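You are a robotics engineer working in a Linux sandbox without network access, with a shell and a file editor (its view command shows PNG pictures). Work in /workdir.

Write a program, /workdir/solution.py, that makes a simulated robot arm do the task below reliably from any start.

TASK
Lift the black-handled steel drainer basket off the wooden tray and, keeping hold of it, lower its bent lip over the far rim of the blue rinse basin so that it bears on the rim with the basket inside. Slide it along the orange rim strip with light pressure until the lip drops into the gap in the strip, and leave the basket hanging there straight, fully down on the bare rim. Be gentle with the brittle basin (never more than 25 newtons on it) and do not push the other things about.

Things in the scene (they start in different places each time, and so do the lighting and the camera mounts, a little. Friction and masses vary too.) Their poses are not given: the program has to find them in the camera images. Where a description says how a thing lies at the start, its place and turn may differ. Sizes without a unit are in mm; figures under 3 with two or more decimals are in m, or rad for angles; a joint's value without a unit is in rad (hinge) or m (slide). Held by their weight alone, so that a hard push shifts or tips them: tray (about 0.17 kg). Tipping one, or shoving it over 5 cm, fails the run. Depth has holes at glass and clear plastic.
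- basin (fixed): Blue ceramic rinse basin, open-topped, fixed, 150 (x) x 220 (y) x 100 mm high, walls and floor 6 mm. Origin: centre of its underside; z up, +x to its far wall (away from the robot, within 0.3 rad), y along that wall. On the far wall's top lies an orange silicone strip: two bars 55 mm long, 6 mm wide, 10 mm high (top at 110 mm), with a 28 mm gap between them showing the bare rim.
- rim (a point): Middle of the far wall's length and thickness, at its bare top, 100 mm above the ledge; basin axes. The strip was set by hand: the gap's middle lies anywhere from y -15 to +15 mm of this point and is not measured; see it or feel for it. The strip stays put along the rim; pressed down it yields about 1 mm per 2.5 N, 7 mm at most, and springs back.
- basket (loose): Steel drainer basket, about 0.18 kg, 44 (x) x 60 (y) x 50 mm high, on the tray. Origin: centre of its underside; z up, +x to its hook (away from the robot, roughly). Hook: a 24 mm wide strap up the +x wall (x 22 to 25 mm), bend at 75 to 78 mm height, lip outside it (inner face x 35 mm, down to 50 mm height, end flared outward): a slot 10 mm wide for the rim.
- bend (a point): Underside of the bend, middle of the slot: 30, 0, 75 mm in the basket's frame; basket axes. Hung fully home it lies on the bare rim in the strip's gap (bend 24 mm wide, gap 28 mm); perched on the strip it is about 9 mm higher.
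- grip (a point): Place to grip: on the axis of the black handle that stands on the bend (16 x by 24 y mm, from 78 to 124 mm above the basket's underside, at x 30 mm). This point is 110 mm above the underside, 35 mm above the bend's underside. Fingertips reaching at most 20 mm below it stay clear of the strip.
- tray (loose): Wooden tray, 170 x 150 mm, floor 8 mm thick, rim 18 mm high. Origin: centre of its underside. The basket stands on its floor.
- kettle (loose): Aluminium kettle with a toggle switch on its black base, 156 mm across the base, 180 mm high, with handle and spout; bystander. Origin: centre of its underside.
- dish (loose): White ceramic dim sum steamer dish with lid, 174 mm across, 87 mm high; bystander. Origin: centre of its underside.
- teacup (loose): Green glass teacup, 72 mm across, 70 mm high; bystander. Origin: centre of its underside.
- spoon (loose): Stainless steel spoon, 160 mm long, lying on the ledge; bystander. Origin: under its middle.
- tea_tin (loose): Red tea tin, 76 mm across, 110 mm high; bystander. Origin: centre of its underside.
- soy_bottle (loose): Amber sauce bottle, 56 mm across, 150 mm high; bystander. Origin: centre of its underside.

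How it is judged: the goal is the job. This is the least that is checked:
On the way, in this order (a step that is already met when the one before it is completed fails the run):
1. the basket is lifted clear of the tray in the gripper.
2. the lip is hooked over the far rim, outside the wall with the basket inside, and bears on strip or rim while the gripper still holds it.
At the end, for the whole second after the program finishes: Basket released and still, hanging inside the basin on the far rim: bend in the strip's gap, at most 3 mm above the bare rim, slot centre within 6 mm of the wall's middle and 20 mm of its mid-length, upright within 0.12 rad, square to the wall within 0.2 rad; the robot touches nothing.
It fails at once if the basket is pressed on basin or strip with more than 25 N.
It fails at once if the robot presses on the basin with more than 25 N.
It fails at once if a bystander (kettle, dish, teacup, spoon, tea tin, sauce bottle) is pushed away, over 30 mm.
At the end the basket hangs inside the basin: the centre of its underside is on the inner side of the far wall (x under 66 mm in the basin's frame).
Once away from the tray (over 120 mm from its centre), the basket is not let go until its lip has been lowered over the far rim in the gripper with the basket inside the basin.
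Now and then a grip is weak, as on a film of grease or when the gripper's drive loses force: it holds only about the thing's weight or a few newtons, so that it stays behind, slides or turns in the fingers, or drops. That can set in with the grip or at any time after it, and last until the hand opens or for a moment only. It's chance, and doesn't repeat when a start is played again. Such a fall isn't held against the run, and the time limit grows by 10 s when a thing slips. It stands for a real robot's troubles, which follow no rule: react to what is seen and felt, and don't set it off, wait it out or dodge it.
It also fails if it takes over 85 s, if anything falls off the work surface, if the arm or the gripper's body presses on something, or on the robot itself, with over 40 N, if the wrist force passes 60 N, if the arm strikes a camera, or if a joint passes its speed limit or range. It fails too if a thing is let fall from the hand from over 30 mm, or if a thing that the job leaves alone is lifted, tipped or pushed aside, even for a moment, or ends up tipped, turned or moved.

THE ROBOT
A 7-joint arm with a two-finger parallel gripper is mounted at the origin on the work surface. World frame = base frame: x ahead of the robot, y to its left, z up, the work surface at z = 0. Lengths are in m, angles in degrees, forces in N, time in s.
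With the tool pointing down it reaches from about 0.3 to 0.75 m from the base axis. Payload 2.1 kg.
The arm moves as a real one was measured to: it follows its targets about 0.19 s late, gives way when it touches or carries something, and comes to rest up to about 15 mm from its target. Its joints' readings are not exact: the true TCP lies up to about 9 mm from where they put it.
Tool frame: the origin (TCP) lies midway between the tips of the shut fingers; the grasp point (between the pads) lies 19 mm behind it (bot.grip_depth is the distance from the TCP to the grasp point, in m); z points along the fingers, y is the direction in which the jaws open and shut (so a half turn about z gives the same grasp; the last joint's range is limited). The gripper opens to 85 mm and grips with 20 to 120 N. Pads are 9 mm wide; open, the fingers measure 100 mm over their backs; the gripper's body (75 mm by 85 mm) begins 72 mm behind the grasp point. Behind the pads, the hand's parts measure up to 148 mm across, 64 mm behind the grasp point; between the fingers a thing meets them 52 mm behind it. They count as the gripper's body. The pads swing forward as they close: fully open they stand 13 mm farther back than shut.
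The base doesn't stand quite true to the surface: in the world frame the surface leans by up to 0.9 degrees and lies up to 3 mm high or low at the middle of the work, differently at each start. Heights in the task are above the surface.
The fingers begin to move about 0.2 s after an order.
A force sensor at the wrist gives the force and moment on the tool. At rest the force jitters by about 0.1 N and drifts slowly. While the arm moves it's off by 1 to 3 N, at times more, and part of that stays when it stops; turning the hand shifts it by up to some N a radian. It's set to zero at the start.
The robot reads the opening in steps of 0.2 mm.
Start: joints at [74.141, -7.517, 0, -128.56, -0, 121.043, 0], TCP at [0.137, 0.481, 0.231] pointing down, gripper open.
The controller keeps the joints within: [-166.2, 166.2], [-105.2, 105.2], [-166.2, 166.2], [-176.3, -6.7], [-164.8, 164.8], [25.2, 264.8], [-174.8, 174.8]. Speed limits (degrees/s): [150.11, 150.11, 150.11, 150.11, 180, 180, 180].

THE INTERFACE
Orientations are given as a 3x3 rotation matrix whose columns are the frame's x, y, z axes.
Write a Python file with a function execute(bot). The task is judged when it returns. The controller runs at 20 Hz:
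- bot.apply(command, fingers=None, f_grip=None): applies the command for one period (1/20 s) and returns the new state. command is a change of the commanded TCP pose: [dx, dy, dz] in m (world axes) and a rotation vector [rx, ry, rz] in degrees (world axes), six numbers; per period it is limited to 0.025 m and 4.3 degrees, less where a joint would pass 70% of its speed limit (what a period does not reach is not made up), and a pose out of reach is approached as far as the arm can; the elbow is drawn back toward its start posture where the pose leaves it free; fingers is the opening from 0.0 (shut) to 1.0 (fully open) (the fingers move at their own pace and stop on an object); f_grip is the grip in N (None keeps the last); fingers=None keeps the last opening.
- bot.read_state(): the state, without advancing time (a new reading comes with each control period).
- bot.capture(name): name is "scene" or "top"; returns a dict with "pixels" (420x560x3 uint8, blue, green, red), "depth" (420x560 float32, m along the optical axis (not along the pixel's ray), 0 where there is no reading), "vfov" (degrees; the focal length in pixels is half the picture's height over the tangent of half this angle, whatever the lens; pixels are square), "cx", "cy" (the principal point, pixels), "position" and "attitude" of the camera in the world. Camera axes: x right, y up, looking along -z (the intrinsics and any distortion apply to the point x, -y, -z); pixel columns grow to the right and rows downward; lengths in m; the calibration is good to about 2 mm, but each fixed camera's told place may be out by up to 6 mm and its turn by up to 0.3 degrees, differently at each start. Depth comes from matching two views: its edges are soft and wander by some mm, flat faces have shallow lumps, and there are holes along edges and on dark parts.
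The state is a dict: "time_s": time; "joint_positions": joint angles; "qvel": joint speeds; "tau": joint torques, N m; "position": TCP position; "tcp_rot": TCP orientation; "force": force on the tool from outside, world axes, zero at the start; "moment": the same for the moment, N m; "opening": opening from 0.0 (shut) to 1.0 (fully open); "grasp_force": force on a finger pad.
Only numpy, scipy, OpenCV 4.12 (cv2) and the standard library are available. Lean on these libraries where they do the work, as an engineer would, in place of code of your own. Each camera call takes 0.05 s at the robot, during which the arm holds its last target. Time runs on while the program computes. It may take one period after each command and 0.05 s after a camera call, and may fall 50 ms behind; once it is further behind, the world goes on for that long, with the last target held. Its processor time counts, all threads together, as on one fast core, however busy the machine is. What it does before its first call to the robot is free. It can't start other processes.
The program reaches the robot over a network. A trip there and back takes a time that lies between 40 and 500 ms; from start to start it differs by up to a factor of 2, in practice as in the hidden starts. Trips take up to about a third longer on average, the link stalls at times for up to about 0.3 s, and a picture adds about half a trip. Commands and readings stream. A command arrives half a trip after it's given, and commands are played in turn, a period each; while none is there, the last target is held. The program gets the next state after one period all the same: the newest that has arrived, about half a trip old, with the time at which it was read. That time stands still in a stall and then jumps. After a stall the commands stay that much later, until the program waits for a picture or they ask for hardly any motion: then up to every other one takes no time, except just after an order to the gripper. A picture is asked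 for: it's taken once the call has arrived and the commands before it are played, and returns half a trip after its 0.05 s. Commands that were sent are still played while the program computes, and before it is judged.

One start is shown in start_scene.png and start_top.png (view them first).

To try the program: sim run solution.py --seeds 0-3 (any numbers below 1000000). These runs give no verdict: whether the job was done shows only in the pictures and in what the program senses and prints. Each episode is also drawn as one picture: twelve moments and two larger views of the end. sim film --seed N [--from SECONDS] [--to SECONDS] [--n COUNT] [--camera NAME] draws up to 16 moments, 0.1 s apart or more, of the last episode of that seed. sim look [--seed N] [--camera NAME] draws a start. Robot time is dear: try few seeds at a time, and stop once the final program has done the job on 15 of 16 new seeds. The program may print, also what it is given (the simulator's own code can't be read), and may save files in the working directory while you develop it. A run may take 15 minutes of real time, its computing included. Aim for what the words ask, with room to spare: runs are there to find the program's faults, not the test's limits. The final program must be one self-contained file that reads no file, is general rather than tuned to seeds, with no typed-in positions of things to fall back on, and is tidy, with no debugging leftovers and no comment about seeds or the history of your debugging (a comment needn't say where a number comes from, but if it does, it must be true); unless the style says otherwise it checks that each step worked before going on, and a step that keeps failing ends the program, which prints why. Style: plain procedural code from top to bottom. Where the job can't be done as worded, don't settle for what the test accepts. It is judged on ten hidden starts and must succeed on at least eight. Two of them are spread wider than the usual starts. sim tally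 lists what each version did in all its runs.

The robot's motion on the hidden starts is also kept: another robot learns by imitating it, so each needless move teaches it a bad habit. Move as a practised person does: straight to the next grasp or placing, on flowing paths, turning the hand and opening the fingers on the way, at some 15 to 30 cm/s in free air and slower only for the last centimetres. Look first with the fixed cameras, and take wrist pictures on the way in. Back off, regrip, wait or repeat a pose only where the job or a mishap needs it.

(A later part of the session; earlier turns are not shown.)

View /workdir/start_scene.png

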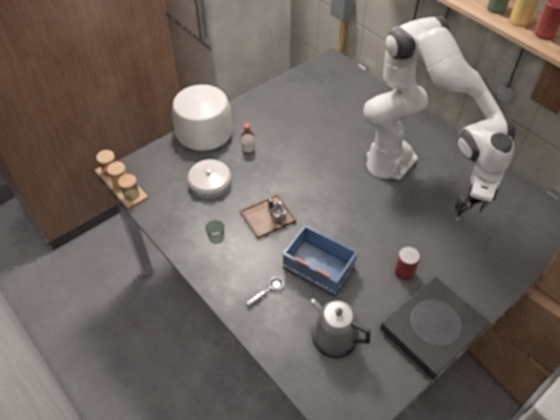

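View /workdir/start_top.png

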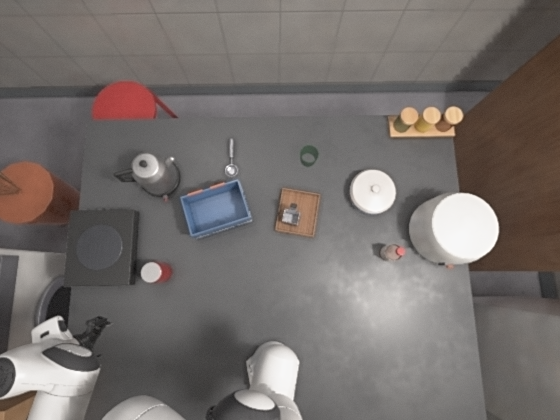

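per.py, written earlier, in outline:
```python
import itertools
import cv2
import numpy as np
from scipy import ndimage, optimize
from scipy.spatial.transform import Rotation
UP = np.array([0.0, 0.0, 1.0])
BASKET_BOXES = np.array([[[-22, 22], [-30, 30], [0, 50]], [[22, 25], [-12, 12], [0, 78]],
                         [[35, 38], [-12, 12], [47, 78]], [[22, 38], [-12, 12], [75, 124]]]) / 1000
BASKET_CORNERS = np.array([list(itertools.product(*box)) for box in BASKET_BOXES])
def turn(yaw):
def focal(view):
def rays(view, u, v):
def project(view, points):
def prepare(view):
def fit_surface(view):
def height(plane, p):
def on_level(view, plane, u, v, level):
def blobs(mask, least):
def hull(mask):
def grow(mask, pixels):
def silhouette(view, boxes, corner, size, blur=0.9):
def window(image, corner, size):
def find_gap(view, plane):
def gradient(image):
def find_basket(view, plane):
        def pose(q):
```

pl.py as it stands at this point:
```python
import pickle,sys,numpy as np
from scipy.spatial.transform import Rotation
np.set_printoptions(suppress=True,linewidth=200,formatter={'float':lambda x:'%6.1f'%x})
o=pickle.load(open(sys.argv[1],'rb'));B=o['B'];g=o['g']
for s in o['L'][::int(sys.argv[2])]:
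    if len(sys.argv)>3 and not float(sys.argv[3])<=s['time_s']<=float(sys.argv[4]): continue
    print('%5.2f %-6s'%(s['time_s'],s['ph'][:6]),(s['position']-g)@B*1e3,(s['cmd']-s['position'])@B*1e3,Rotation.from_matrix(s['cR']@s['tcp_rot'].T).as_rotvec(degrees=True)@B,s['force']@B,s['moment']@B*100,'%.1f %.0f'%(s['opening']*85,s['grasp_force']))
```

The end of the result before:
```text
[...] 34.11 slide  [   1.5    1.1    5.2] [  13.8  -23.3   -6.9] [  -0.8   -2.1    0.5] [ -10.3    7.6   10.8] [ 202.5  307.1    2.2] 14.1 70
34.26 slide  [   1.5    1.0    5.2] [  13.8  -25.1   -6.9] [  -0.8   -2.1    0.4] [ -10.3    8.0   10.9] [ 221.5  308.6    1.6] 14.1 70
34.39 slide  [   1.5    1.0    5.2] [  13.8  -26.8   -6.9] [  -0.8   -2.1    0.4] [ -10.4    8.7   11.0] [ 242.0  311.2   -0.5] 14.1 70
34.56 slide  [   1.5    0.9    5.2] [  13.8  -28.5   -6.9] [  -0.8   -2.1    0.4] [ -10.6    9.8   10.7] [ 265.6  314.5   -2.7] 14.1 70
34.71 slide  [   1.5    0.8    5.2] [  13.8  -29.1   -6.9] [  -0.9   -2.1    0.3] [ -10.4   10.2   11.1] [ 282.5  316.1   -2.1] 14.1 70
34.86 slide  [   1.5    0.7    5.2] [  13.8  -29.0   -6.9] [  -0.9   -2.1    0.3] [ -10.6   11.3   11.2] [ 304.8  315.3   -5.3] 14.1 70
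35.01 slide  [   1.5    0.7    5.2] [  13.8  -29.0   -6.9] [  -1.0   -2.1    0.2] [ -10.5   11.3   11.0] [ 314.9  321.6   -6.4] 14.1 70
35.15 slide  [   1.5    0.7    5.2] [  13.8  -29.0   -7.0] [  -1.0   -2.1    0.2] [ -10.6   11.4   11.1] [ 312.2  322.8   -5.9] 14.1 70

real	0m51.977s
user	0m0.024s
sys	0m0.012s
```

View /workdir/pics/film_10_0.png

```bash
cd /workdir; cat > b.py <<'E'
from per import *
import pickle
rows=[]
for f in ['d/e_588.pkl','d/e_521.pkl']:
    o=pickle.load(open(f,'rb'))
    for cam in (0,1):
        r=[]
        for n in ['hover','down','grip','lift','end']:
            c=o['V'][n][cam];s=o['V'][n][2]
            q=project(c,s['position']);co=np.round(q).astype(int)-[32,38]
            im=cv2.resize(c['pixels'][co[1]:co[1]+64,co[0]:co[0]+64],None,fx=6,fy=6,interpolation=cv2.INTER_CUBIC)
            cv2.circle(im,tuple(((q-co+.5)*6).astype(int)),2,(0,255,0),-1);r.append(im)
        rows.append(np.hstack(r))
cv2.imwrite('o.png',np.vstack(rows))
E
python3 b.py; python3 pl.py d/e_521.pkl 5 8 12;python3 pl.py d/e_521.pkl 5 19 36
```

View /workdir/o.png

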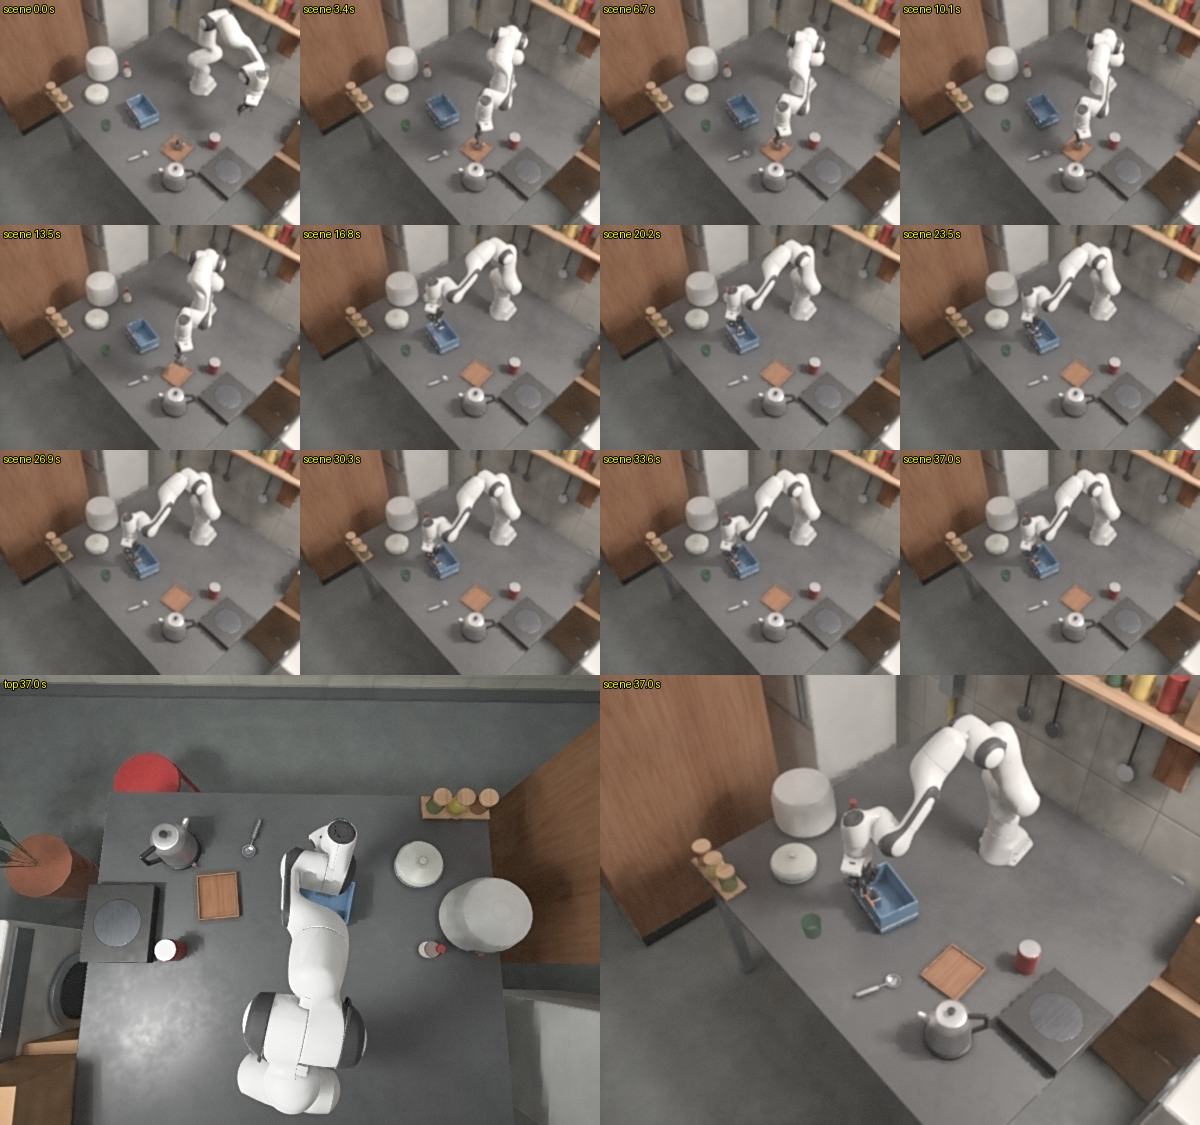

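```text
 8.58 close  [-138.7 -315.4  -14.7] [  -0.5    0.8    3.1] [  -0.2   -1.1    0.7] [   1.3    0.6   -0.0] [  -3.9   -2.5   -0.5] 55.2 0
 8.82 close  [-138.6 -315.3  -14.8] [  -0.6    0.7    3.1] [  -0.2   -1.1    0.7] [   1.1    0.3    0.1] [  -4.2   -2.9   -1.7] 55.2 0
 9.07 close  [-138.2 -315.2  -14.7] [  -1.1    0.6    3.1] [  -0.2   -1.0    0.7] [   1.6    0.3    0.1] [ -10.9  -23.1   -0.7] 18.3 0
 9.33 close  [-138.0 -315.2  -14.5] [  -1.3    0.7    2.9] [  -0.2   -0.9    0.7] [   1.3    0.5    1.3] [ -10.0   -0.1    0.4] 14.1 68
 9.57 close  [-138.0 -315.2  -14.5] [  -1.3    0.7    2.9] [  -0.3   -0.9    0.7] [   1.2    0.4    1.7] [ -11.9    5.5    0.3] 14.1 69
 9.82 close  [-138.0 -315.3  -14.5] [  -1.3    0.7    2.9] [  -0.3   -0.9    0.7] [   1.1    0.4    1.5] [ -17.8    6.7   -2.5] 14.1 69
10.42 lift   [-138.0 -315.3  -14.5] [  -1.3    0.7    3.5] [  -0.4   -0.8    0.8] [   1.2    0.4    1.4] [ -22.7   10.9    0.6] 14.1 69
10.68 lift   [-137.9 -315.3  -14.3] [  -1.3    0.8   23.0] [  -0.4   -0.8    0.8] [   1.1    0.3   -1.1] [ -11.2   -2.8   -2.3] 14.1 68
10.92 lift   [-136.0 -315.1   -7.2] [  -3.2    0.5   52.5] [  -0.3   -0.4    0.7] [   1.9    0.7   -2.2] [  -6.3   -7.7   -1.2] 14.1 68
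11.18 lift   [-135.5 -314.0   27.4] [  -3.8   -0.6   57.3] [  -0.4   -0.1    0.7] [   0.6    0.4   -1.9] [  -5.3   -6.2   -1.3] 14.1 68
11.43 lift   [-134.8 -313.3   71.0] [  -4.5   -1.2   41.9] [  -0.6    0.3    0.7] [   1.4    0.5   -2.7] [  -4.4   -4.2   -1.2] 14.1 68
11.68 lift   [-135.4 -312.5  101.9] [  -3.9   -2.1   16.5] [  -0.7    0.6    0.6] [   0.6   -0.1   -1.6] [  -4.6   -1.8   -0.0] 14.1 68
11.92 lift   [-136.0 -312.2  109.9] [  -3.3   -2.4    8.5] [  -0.7    0.6    0.6] [   1.2    0.6   -1.9] [  -7.2   -4.5   -2.0] 14.1 68
19.02 carry  [ -25.4   19.6   61.8] [   3.2   -0.3    2.0] [  -0.6   -1.1   -0.1] [   2.6    1.6   -2.0] [  -2.6   -9.2   -5.7] 14.1 68
19.66 touch  [ -25.3   19.4   61.4] [   5.2   -0.1    2.5] [  -0.5   -1.1   -0.1] [   2.5    1.5   -1.8] [  -5.3  -10.1   -3.2] 14.1 68
19.91 touch  [ -24.9   19.1   61.1] [   8.4    0.2    2.7] [  -0.5   -1.1   -0.0] [   2.6    1.4   -2.1] [  -4.6   -9.5   -3.9] 14.1 68
20.14 touch  [ -24.4   18.5   60.1] [  11.3    0.8    3.7] [  -0.5   -1.0    0.0] [   2.4    1.6   -1.8] [  -2.7   -9.9   -2.0] 14.1 68
20.41 touch  [ -22.6   18.2   59.5] [  13.0    1.1    4.4] [  -0.4   -1.0    0.1] [   2.5    1.8   -2.2] [  -4.1   -8.1   -4.3] 14.1 68
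20.64 touch  [ -19.0   18.3   59.6] [  12.9    1.0    4.3] [  -0.5   -0.8    0.1] [   2.4    1.8   -2.0] [  -4.2   -7.2   -4.5] 14.1 68
20.90 touch  [ -14.7   18.4   59.3] [  12.1    0.9    4.5] [  -0.5   -0.7    0.2] [   2.0    0.9   -2.2] [  -2.8   -7.3   -3.6] 14.1 68
21.15 touch  [ -10.6   18.5   59.1] [  11.5    0.8    4.8] [  -0.5   -0.5    0.2] [   2.6    1.7   -2.5] [  -5.3   -8.7   -3.5] 14.1 68
21.40 touch  [  -6.4   18.7   58.9] [  10.9    0.6    4.9] [  -0.5   -0.4    0.3] [   2.2    1.6   -1.8] [  -4.3   -7.2   -3.6] 14.1 68
21.66 touch  [  -2.1   18.8   58.8] [  10.0    0.5    5.1] [  -0.5   -0.2    0.4] [   2.6    1.8   -1.7] [  -4.6   -6.2   -3.6] 14.1 68
21.91 touch  [   2.1   18.9   58.6] [   9.4    0.4    5.3] [  -0.6   -0.0    0.4] [   1.9    1.4   -1.9] [  -3.3   -6.2   -2.6] 14.1 68
22.16 touch  [   4.9   19.0   57.9] [  10.1    0.3    5.9] [  -0.5   -0.1    0.4] [   1.4    1.7   -1.8] [  -5.3   42.4   -7.4] 14.1 68
22.41 touch  [   5.5   18.9   57.0] [  13.0    0.4    6.8] [  -0.5   -0.4    0.5] [   0.1    1.8   -1.6] [  -2.0   75.7  -10.5] 14.1 68
22.66 touch  [   6.1   18.9   56.7] [  15.8    0.4    7.1] [  -0.4   -0.7    0.5] [  -0.8    1.7   -1.1] [   0.5  112.7  -15.1] 14.1 68
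22.91 touch  [   6.7   18.8   56.3] [  18.7    0.5    7.6] [  -0.3   -1.1    0.5] [  -1.6    1.9   -1.1] [   1.5  146.0  -19.6] 14.1 68
23.15 touch  [   7.3   18.7   55.9] [  21.0    0.6    7.9] [  -0.3   -1.5    0.5] [  -3.1    2.0   -0.8] [   4.5  180.9  -21.1] 14.1 68
23.40 touch  [   7.7   18.7   55.7] [  20.5    0.6    8.2] [  -0.2   -1.8    0.5] [  -3.5    1.8   -0.7] [   3.2  204.8  -20.3] 14.1 68
23.66 touch  [   7.8   18.7   55.5] [  20.5    0.6    8.3] [  -0.2   -1.9    0.5] [  -3.6    1.6   -0.8] [   2.1  204.4  -21.3] 14.1 68
24.26 back   [   7.8   18.7   55.5] [  19.3    0.6    8.3] [  -0.2   -1.9    0.5] [  -3.4    2.0   -0.8] [   3.4  205.0  -21.2] 14.1 68
24.51 back   [   7.8   18.7   55.5] [  17.8    0.5    8.3] [  -0.2   -1.9    0.5] [  -3.2    1.9   -0.9] [   0.2  200.7  -19.7] 14.1 68
24.75 back   [   7.8   18.8   55.5] [  16.3    0.5    8.3] [  -0.2   -1.9    0.5] [  -3.2    1.9   -1.0] [  -1.9  198.7  -19.5] 14.1 68
25.01 back   [   7.7   18.8   55.5] [  14.8    0.5    8.3] [  -0.2   -1.9    0.5] [  -3.0    1.5   -1.0] [  -3.2  194.8  -20.0] 14.1 68
25.25 back   [   7.7   18.8   55.5] [  13.3    0.4    8.4] [  -0.2   -1.9    0.5] [  -3.0    1.6   -1.1] [  -6.0  192.4  -19.8] 14.1 68
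25.52 back   [   7.7   18.8   55.5] [  11.9    0.3    8.4] [  -0.1   -1.9    0.5] [  -3.1    1.7   -1.2] [  -6.8  189.1  -19.0] 14.1 68
25.76 back   [   7.7   18.9   55.5] [  11.6    0.3    8.4] [  -0.1   -1.9    0.5] [  -3.0    1.4   -0.9] [ -10.7  183.6  -19.2] 14.1 68
26.02 lower  [   7.6   18.9   55.4] [  11.7    0.3    3.5] [  -0.1   -1.9    0.5] [  -2.6    1.7   -0.9] [ -10.4  171.4  -17.6] 14.1 68
26.27 lower  [   7.3   18.7   54.8] [  12.0    0.4   -0.9] [  -0.1   -2.0    0.5] [  -0.4    1.5   -1.3] [  -2.9  102.2  -14.4] 14.1 68
26.51 lower  [   7.2   18.3   51.5] [  12.1    0.8   -2.6] [  -0.1   -2.2    0.5] [  -0.6    1.9   -1.5] [  -6.8   96.8  -13.6] 14.1 68
26.77 lower  [   7.1   18.2   45.8] [  12.2    0.9   -1.9] [  -0.1   -2.3    0.5] [  -0.8    1.4   -0.7] [  -6.5  101.1  -13.8] 14.1 68
27.01 lower  [   6.9   18.2   40.9] [  12.4    0.9   -2.0] [  -0.1   -2.3    0.5] [  -0.6    1.7   -1.0] [  -6.8  100.7  -14.6] 14.1 68
27.27 lower  [   6.7   18.2   37.2] [  12.6    0.9   -3.4] [  -0.1   -2.3    0.5] [  -1.0    1.6   -1.1] [  -7.3  104.0  -14.5] 14.1 68
27.52 lower  [   6.5   18.2   32.6] [  12.8    0.9   -3.7] [  -0.1   -2.3    0.5] [  -1.0    1.2   -0.9] [  -7.3  103.7  -14.0] 14.1 68
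27.76 lower  [   6.3   18.2   27.5] [  13.0    0.9   -3.6] [  -0.1   -2.3    0.5] [  -1.4    1.4   -1.2] [  -7.6  107.2  -15.5] 14.1 68
28.01 lower  [   6.0   18.2   22.5] [  13.3    0.9   -3.6] [  -0.1   -2.4    0.5] [  -0.9    1.4   -1.0] [  -6.3  108.3  -15.6] 14.1 68
28.25 lower  [   5.9   18.3   17.7] [  13.4    0.9   -3.8] [  -0.1   -2.4    0.5] [  -1.3    1.3   -1.1] [  -6.6  111.5  -10.0] 14.1 68
28.51 lower  [   5.6   18.4   12.7] [  13.7    0.8   -3.8] [  -0.1   -2.4    0.5] [  -0.9    1.2   -0.4] [  -8.3  111.5   -9.1] 14.1 68
28.77 lower  [   5.6   18.4   10.5] [  13.7    0.7   -6.6] [  -0.1   -2.4    0.5] [  -2.2    1.3    2.3] [ -14.7  146.3   -9.4] 14.1 69
29.01 lower  [   5.5   18.4    9.6] [  13.8    0.7  -10.8] [  -0.1   -2.3    0.5] [  -2.5    1.5    4.3] [ -15.5  160.1  -11.9] 14.1 69
29.25 lower  [   5.5   18.4    8.8] [  13.8    0.7   -9.9] [  -0.1   -2.2    0.5] [  -3.2    1.4    6.2] [ -19.7  178.1  -12.3] 14.1 69
29.51 lower  [   5.5   18.4    8.5] [  13.8    0.7   -9.6] [  -0.1   -2.1    0.5] [  -3.3    1.3    6.9] [ -22.8  185.0  -10.1] 14.1 69
30.14 slide  [   5.5   18.4    8.5] [  13.8   -1.1   -9.6] [  -0.1   -2.1    0.5] [  -3.5    1.3    6.8] [ -21.5  184.8  -14.5] 14.1 69
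30.40 slide  [   5.5   18.3    8.5] [  13.8   -4.0   -9.6] [  -0.1   -2.1    0.5] [  -3.4    2.5    6.8] [   8.0  190.2  -14.8] 14.1 69
30.63 slide  [   5.5   18.2    8.5] [  13.8   -6.9   -9.6] [  -0.1   -2.1    0.5] [  -3.5    3.2    7.2] [  41.8  196.4  -17.3] 14.1 69
30.89 slide  [   5.6   18.1    8.4] [  13.7   -9.7   -9.5] [  -0.1   -2.1    0.5] [  -3.9    4.6    7.4] [  71.8  202.1  -20.0] 14.1 69
31.14 slide  [   5.6   16.9    8.1] [  13.7  -11.6   -9.2] [  -0.1   -2.1    0.6] [  -4.3    4.5    7.2] [  76.4  208.1  -18.0] 14.1 69
31.40 slide  [   5.7   14.7    7.9] [  13.6  -12.3   -9.0] [   0.0   -2.1    0.8] [  -4.8    4.7    8.3] [  83.6  221.1  -19.0] 14.1 69
31.64 slide  [   5.7   12.8    7.7] [  13.6  -13.4   -8.8] [   0.1   -2.2    0.8] [  -5.0    4.8    8.6] [  88.0  238.6  -20.4] 14.1 69
31.88 slide  [   5.8   10.7    7.4] [  13.5  -14.3   -8.5] [   0.1   -2.2    0.8] [  -5.8    4.9    9.3] [  94.9  253.8  -20.3] 14.1 69
32.13 slide  [   5.8    8.0    7.1] [  13.5  -14.7   -8.2] [   0.1   -2.2    0.8] [  -6.2    5.1    9.9] [  98.7  275.3  -20.9] 14.1 69
32.38 slide  [   5.8    5.2    7.0] [  13.5  -14.9   -8.1] [   0.1   -2.3    0.8] [  -6.1    5.3    9.7] [ 102.3  274.6  -21.7] 14.1 69
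32.65 slide  [   5.8    1.9    6.9] [  13.5  -14.5   -8.0] [   0.1   -2.3    0.8] [  -6.0    5.0    9.6] [ 102.3  271.2  -23.5] 14.1 69
32.89 slide  [   5.6   -3.8    2.1] [  13.7  -11.9   -3.2] [  -0.0   -2.2    0.9] [  -4.9    6.1    6.8] [ 127.1  221.9  -23.0] 14.1 69
33.14 slide  [   5.6   -3.8    2.1] [  13.7  -14.8   -3.2] [  -0.0   -2.2    0.9] [  -5.2    6.1    6.8] [ 121.4  228.9  -24.0] 14.1 69
33.40 slide  [   5.6   -3.9    2.1] [  13.7  -17.7   -3.2] [  -0.0   -2.2    0.8] [  -5.7    7.5    7.4] [ 157.4  245.3  -31.1] 14.1 69
33.64 slide  [   5.7   -4.0    2.1] [  13.6  -20.6   -3.2] [  -0.2   -2.2    0.8] [  -6.0    8.5    7.7] [ 189.9  259.0  -29.2] 14.1 69
33.90 slide  [   5.7   -4.1    2.2] [  13.6  -23.5   -3.3] [  -0.4   -2.2    0.8] [  -6.2    9.7    7.6] [ 223.0  266.5  -30.6] 14.1 69
34.14 slide  [   5.7   -4.2    2.2] [  13.6  -26.4   -3.3] [  -0.5   -2.3    0.8] [  -6.1   10.7    7.4] [ 253.9  266.4  -30.8] 14.1 69
34.40 slide  [   5.7   -4.3    2.3] [  13.6  -29.3   -3.4] [  -0.7   -2.3    0.8] [  -6.2   11.9    7.0] [ 288.7  264.1  -33.3] 14.1 69
34.65 slide  [   5.7   -4.4    2.3] [  13.6  -29.2   -3.4] [  -0.9   -2.3    0.8] [  -6.2   12.7    7.6] [ 312.5  264.7  -32.0] 14.1 69
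34.90 slide  [   5.7   -4.4    2.3] [  13.6  -29.2   -3.5] [  -0.9   -2.3    0.8] [  -6.1   12.7    7.3] [ 310.4  263.9  -33.2] 14.1 69
```

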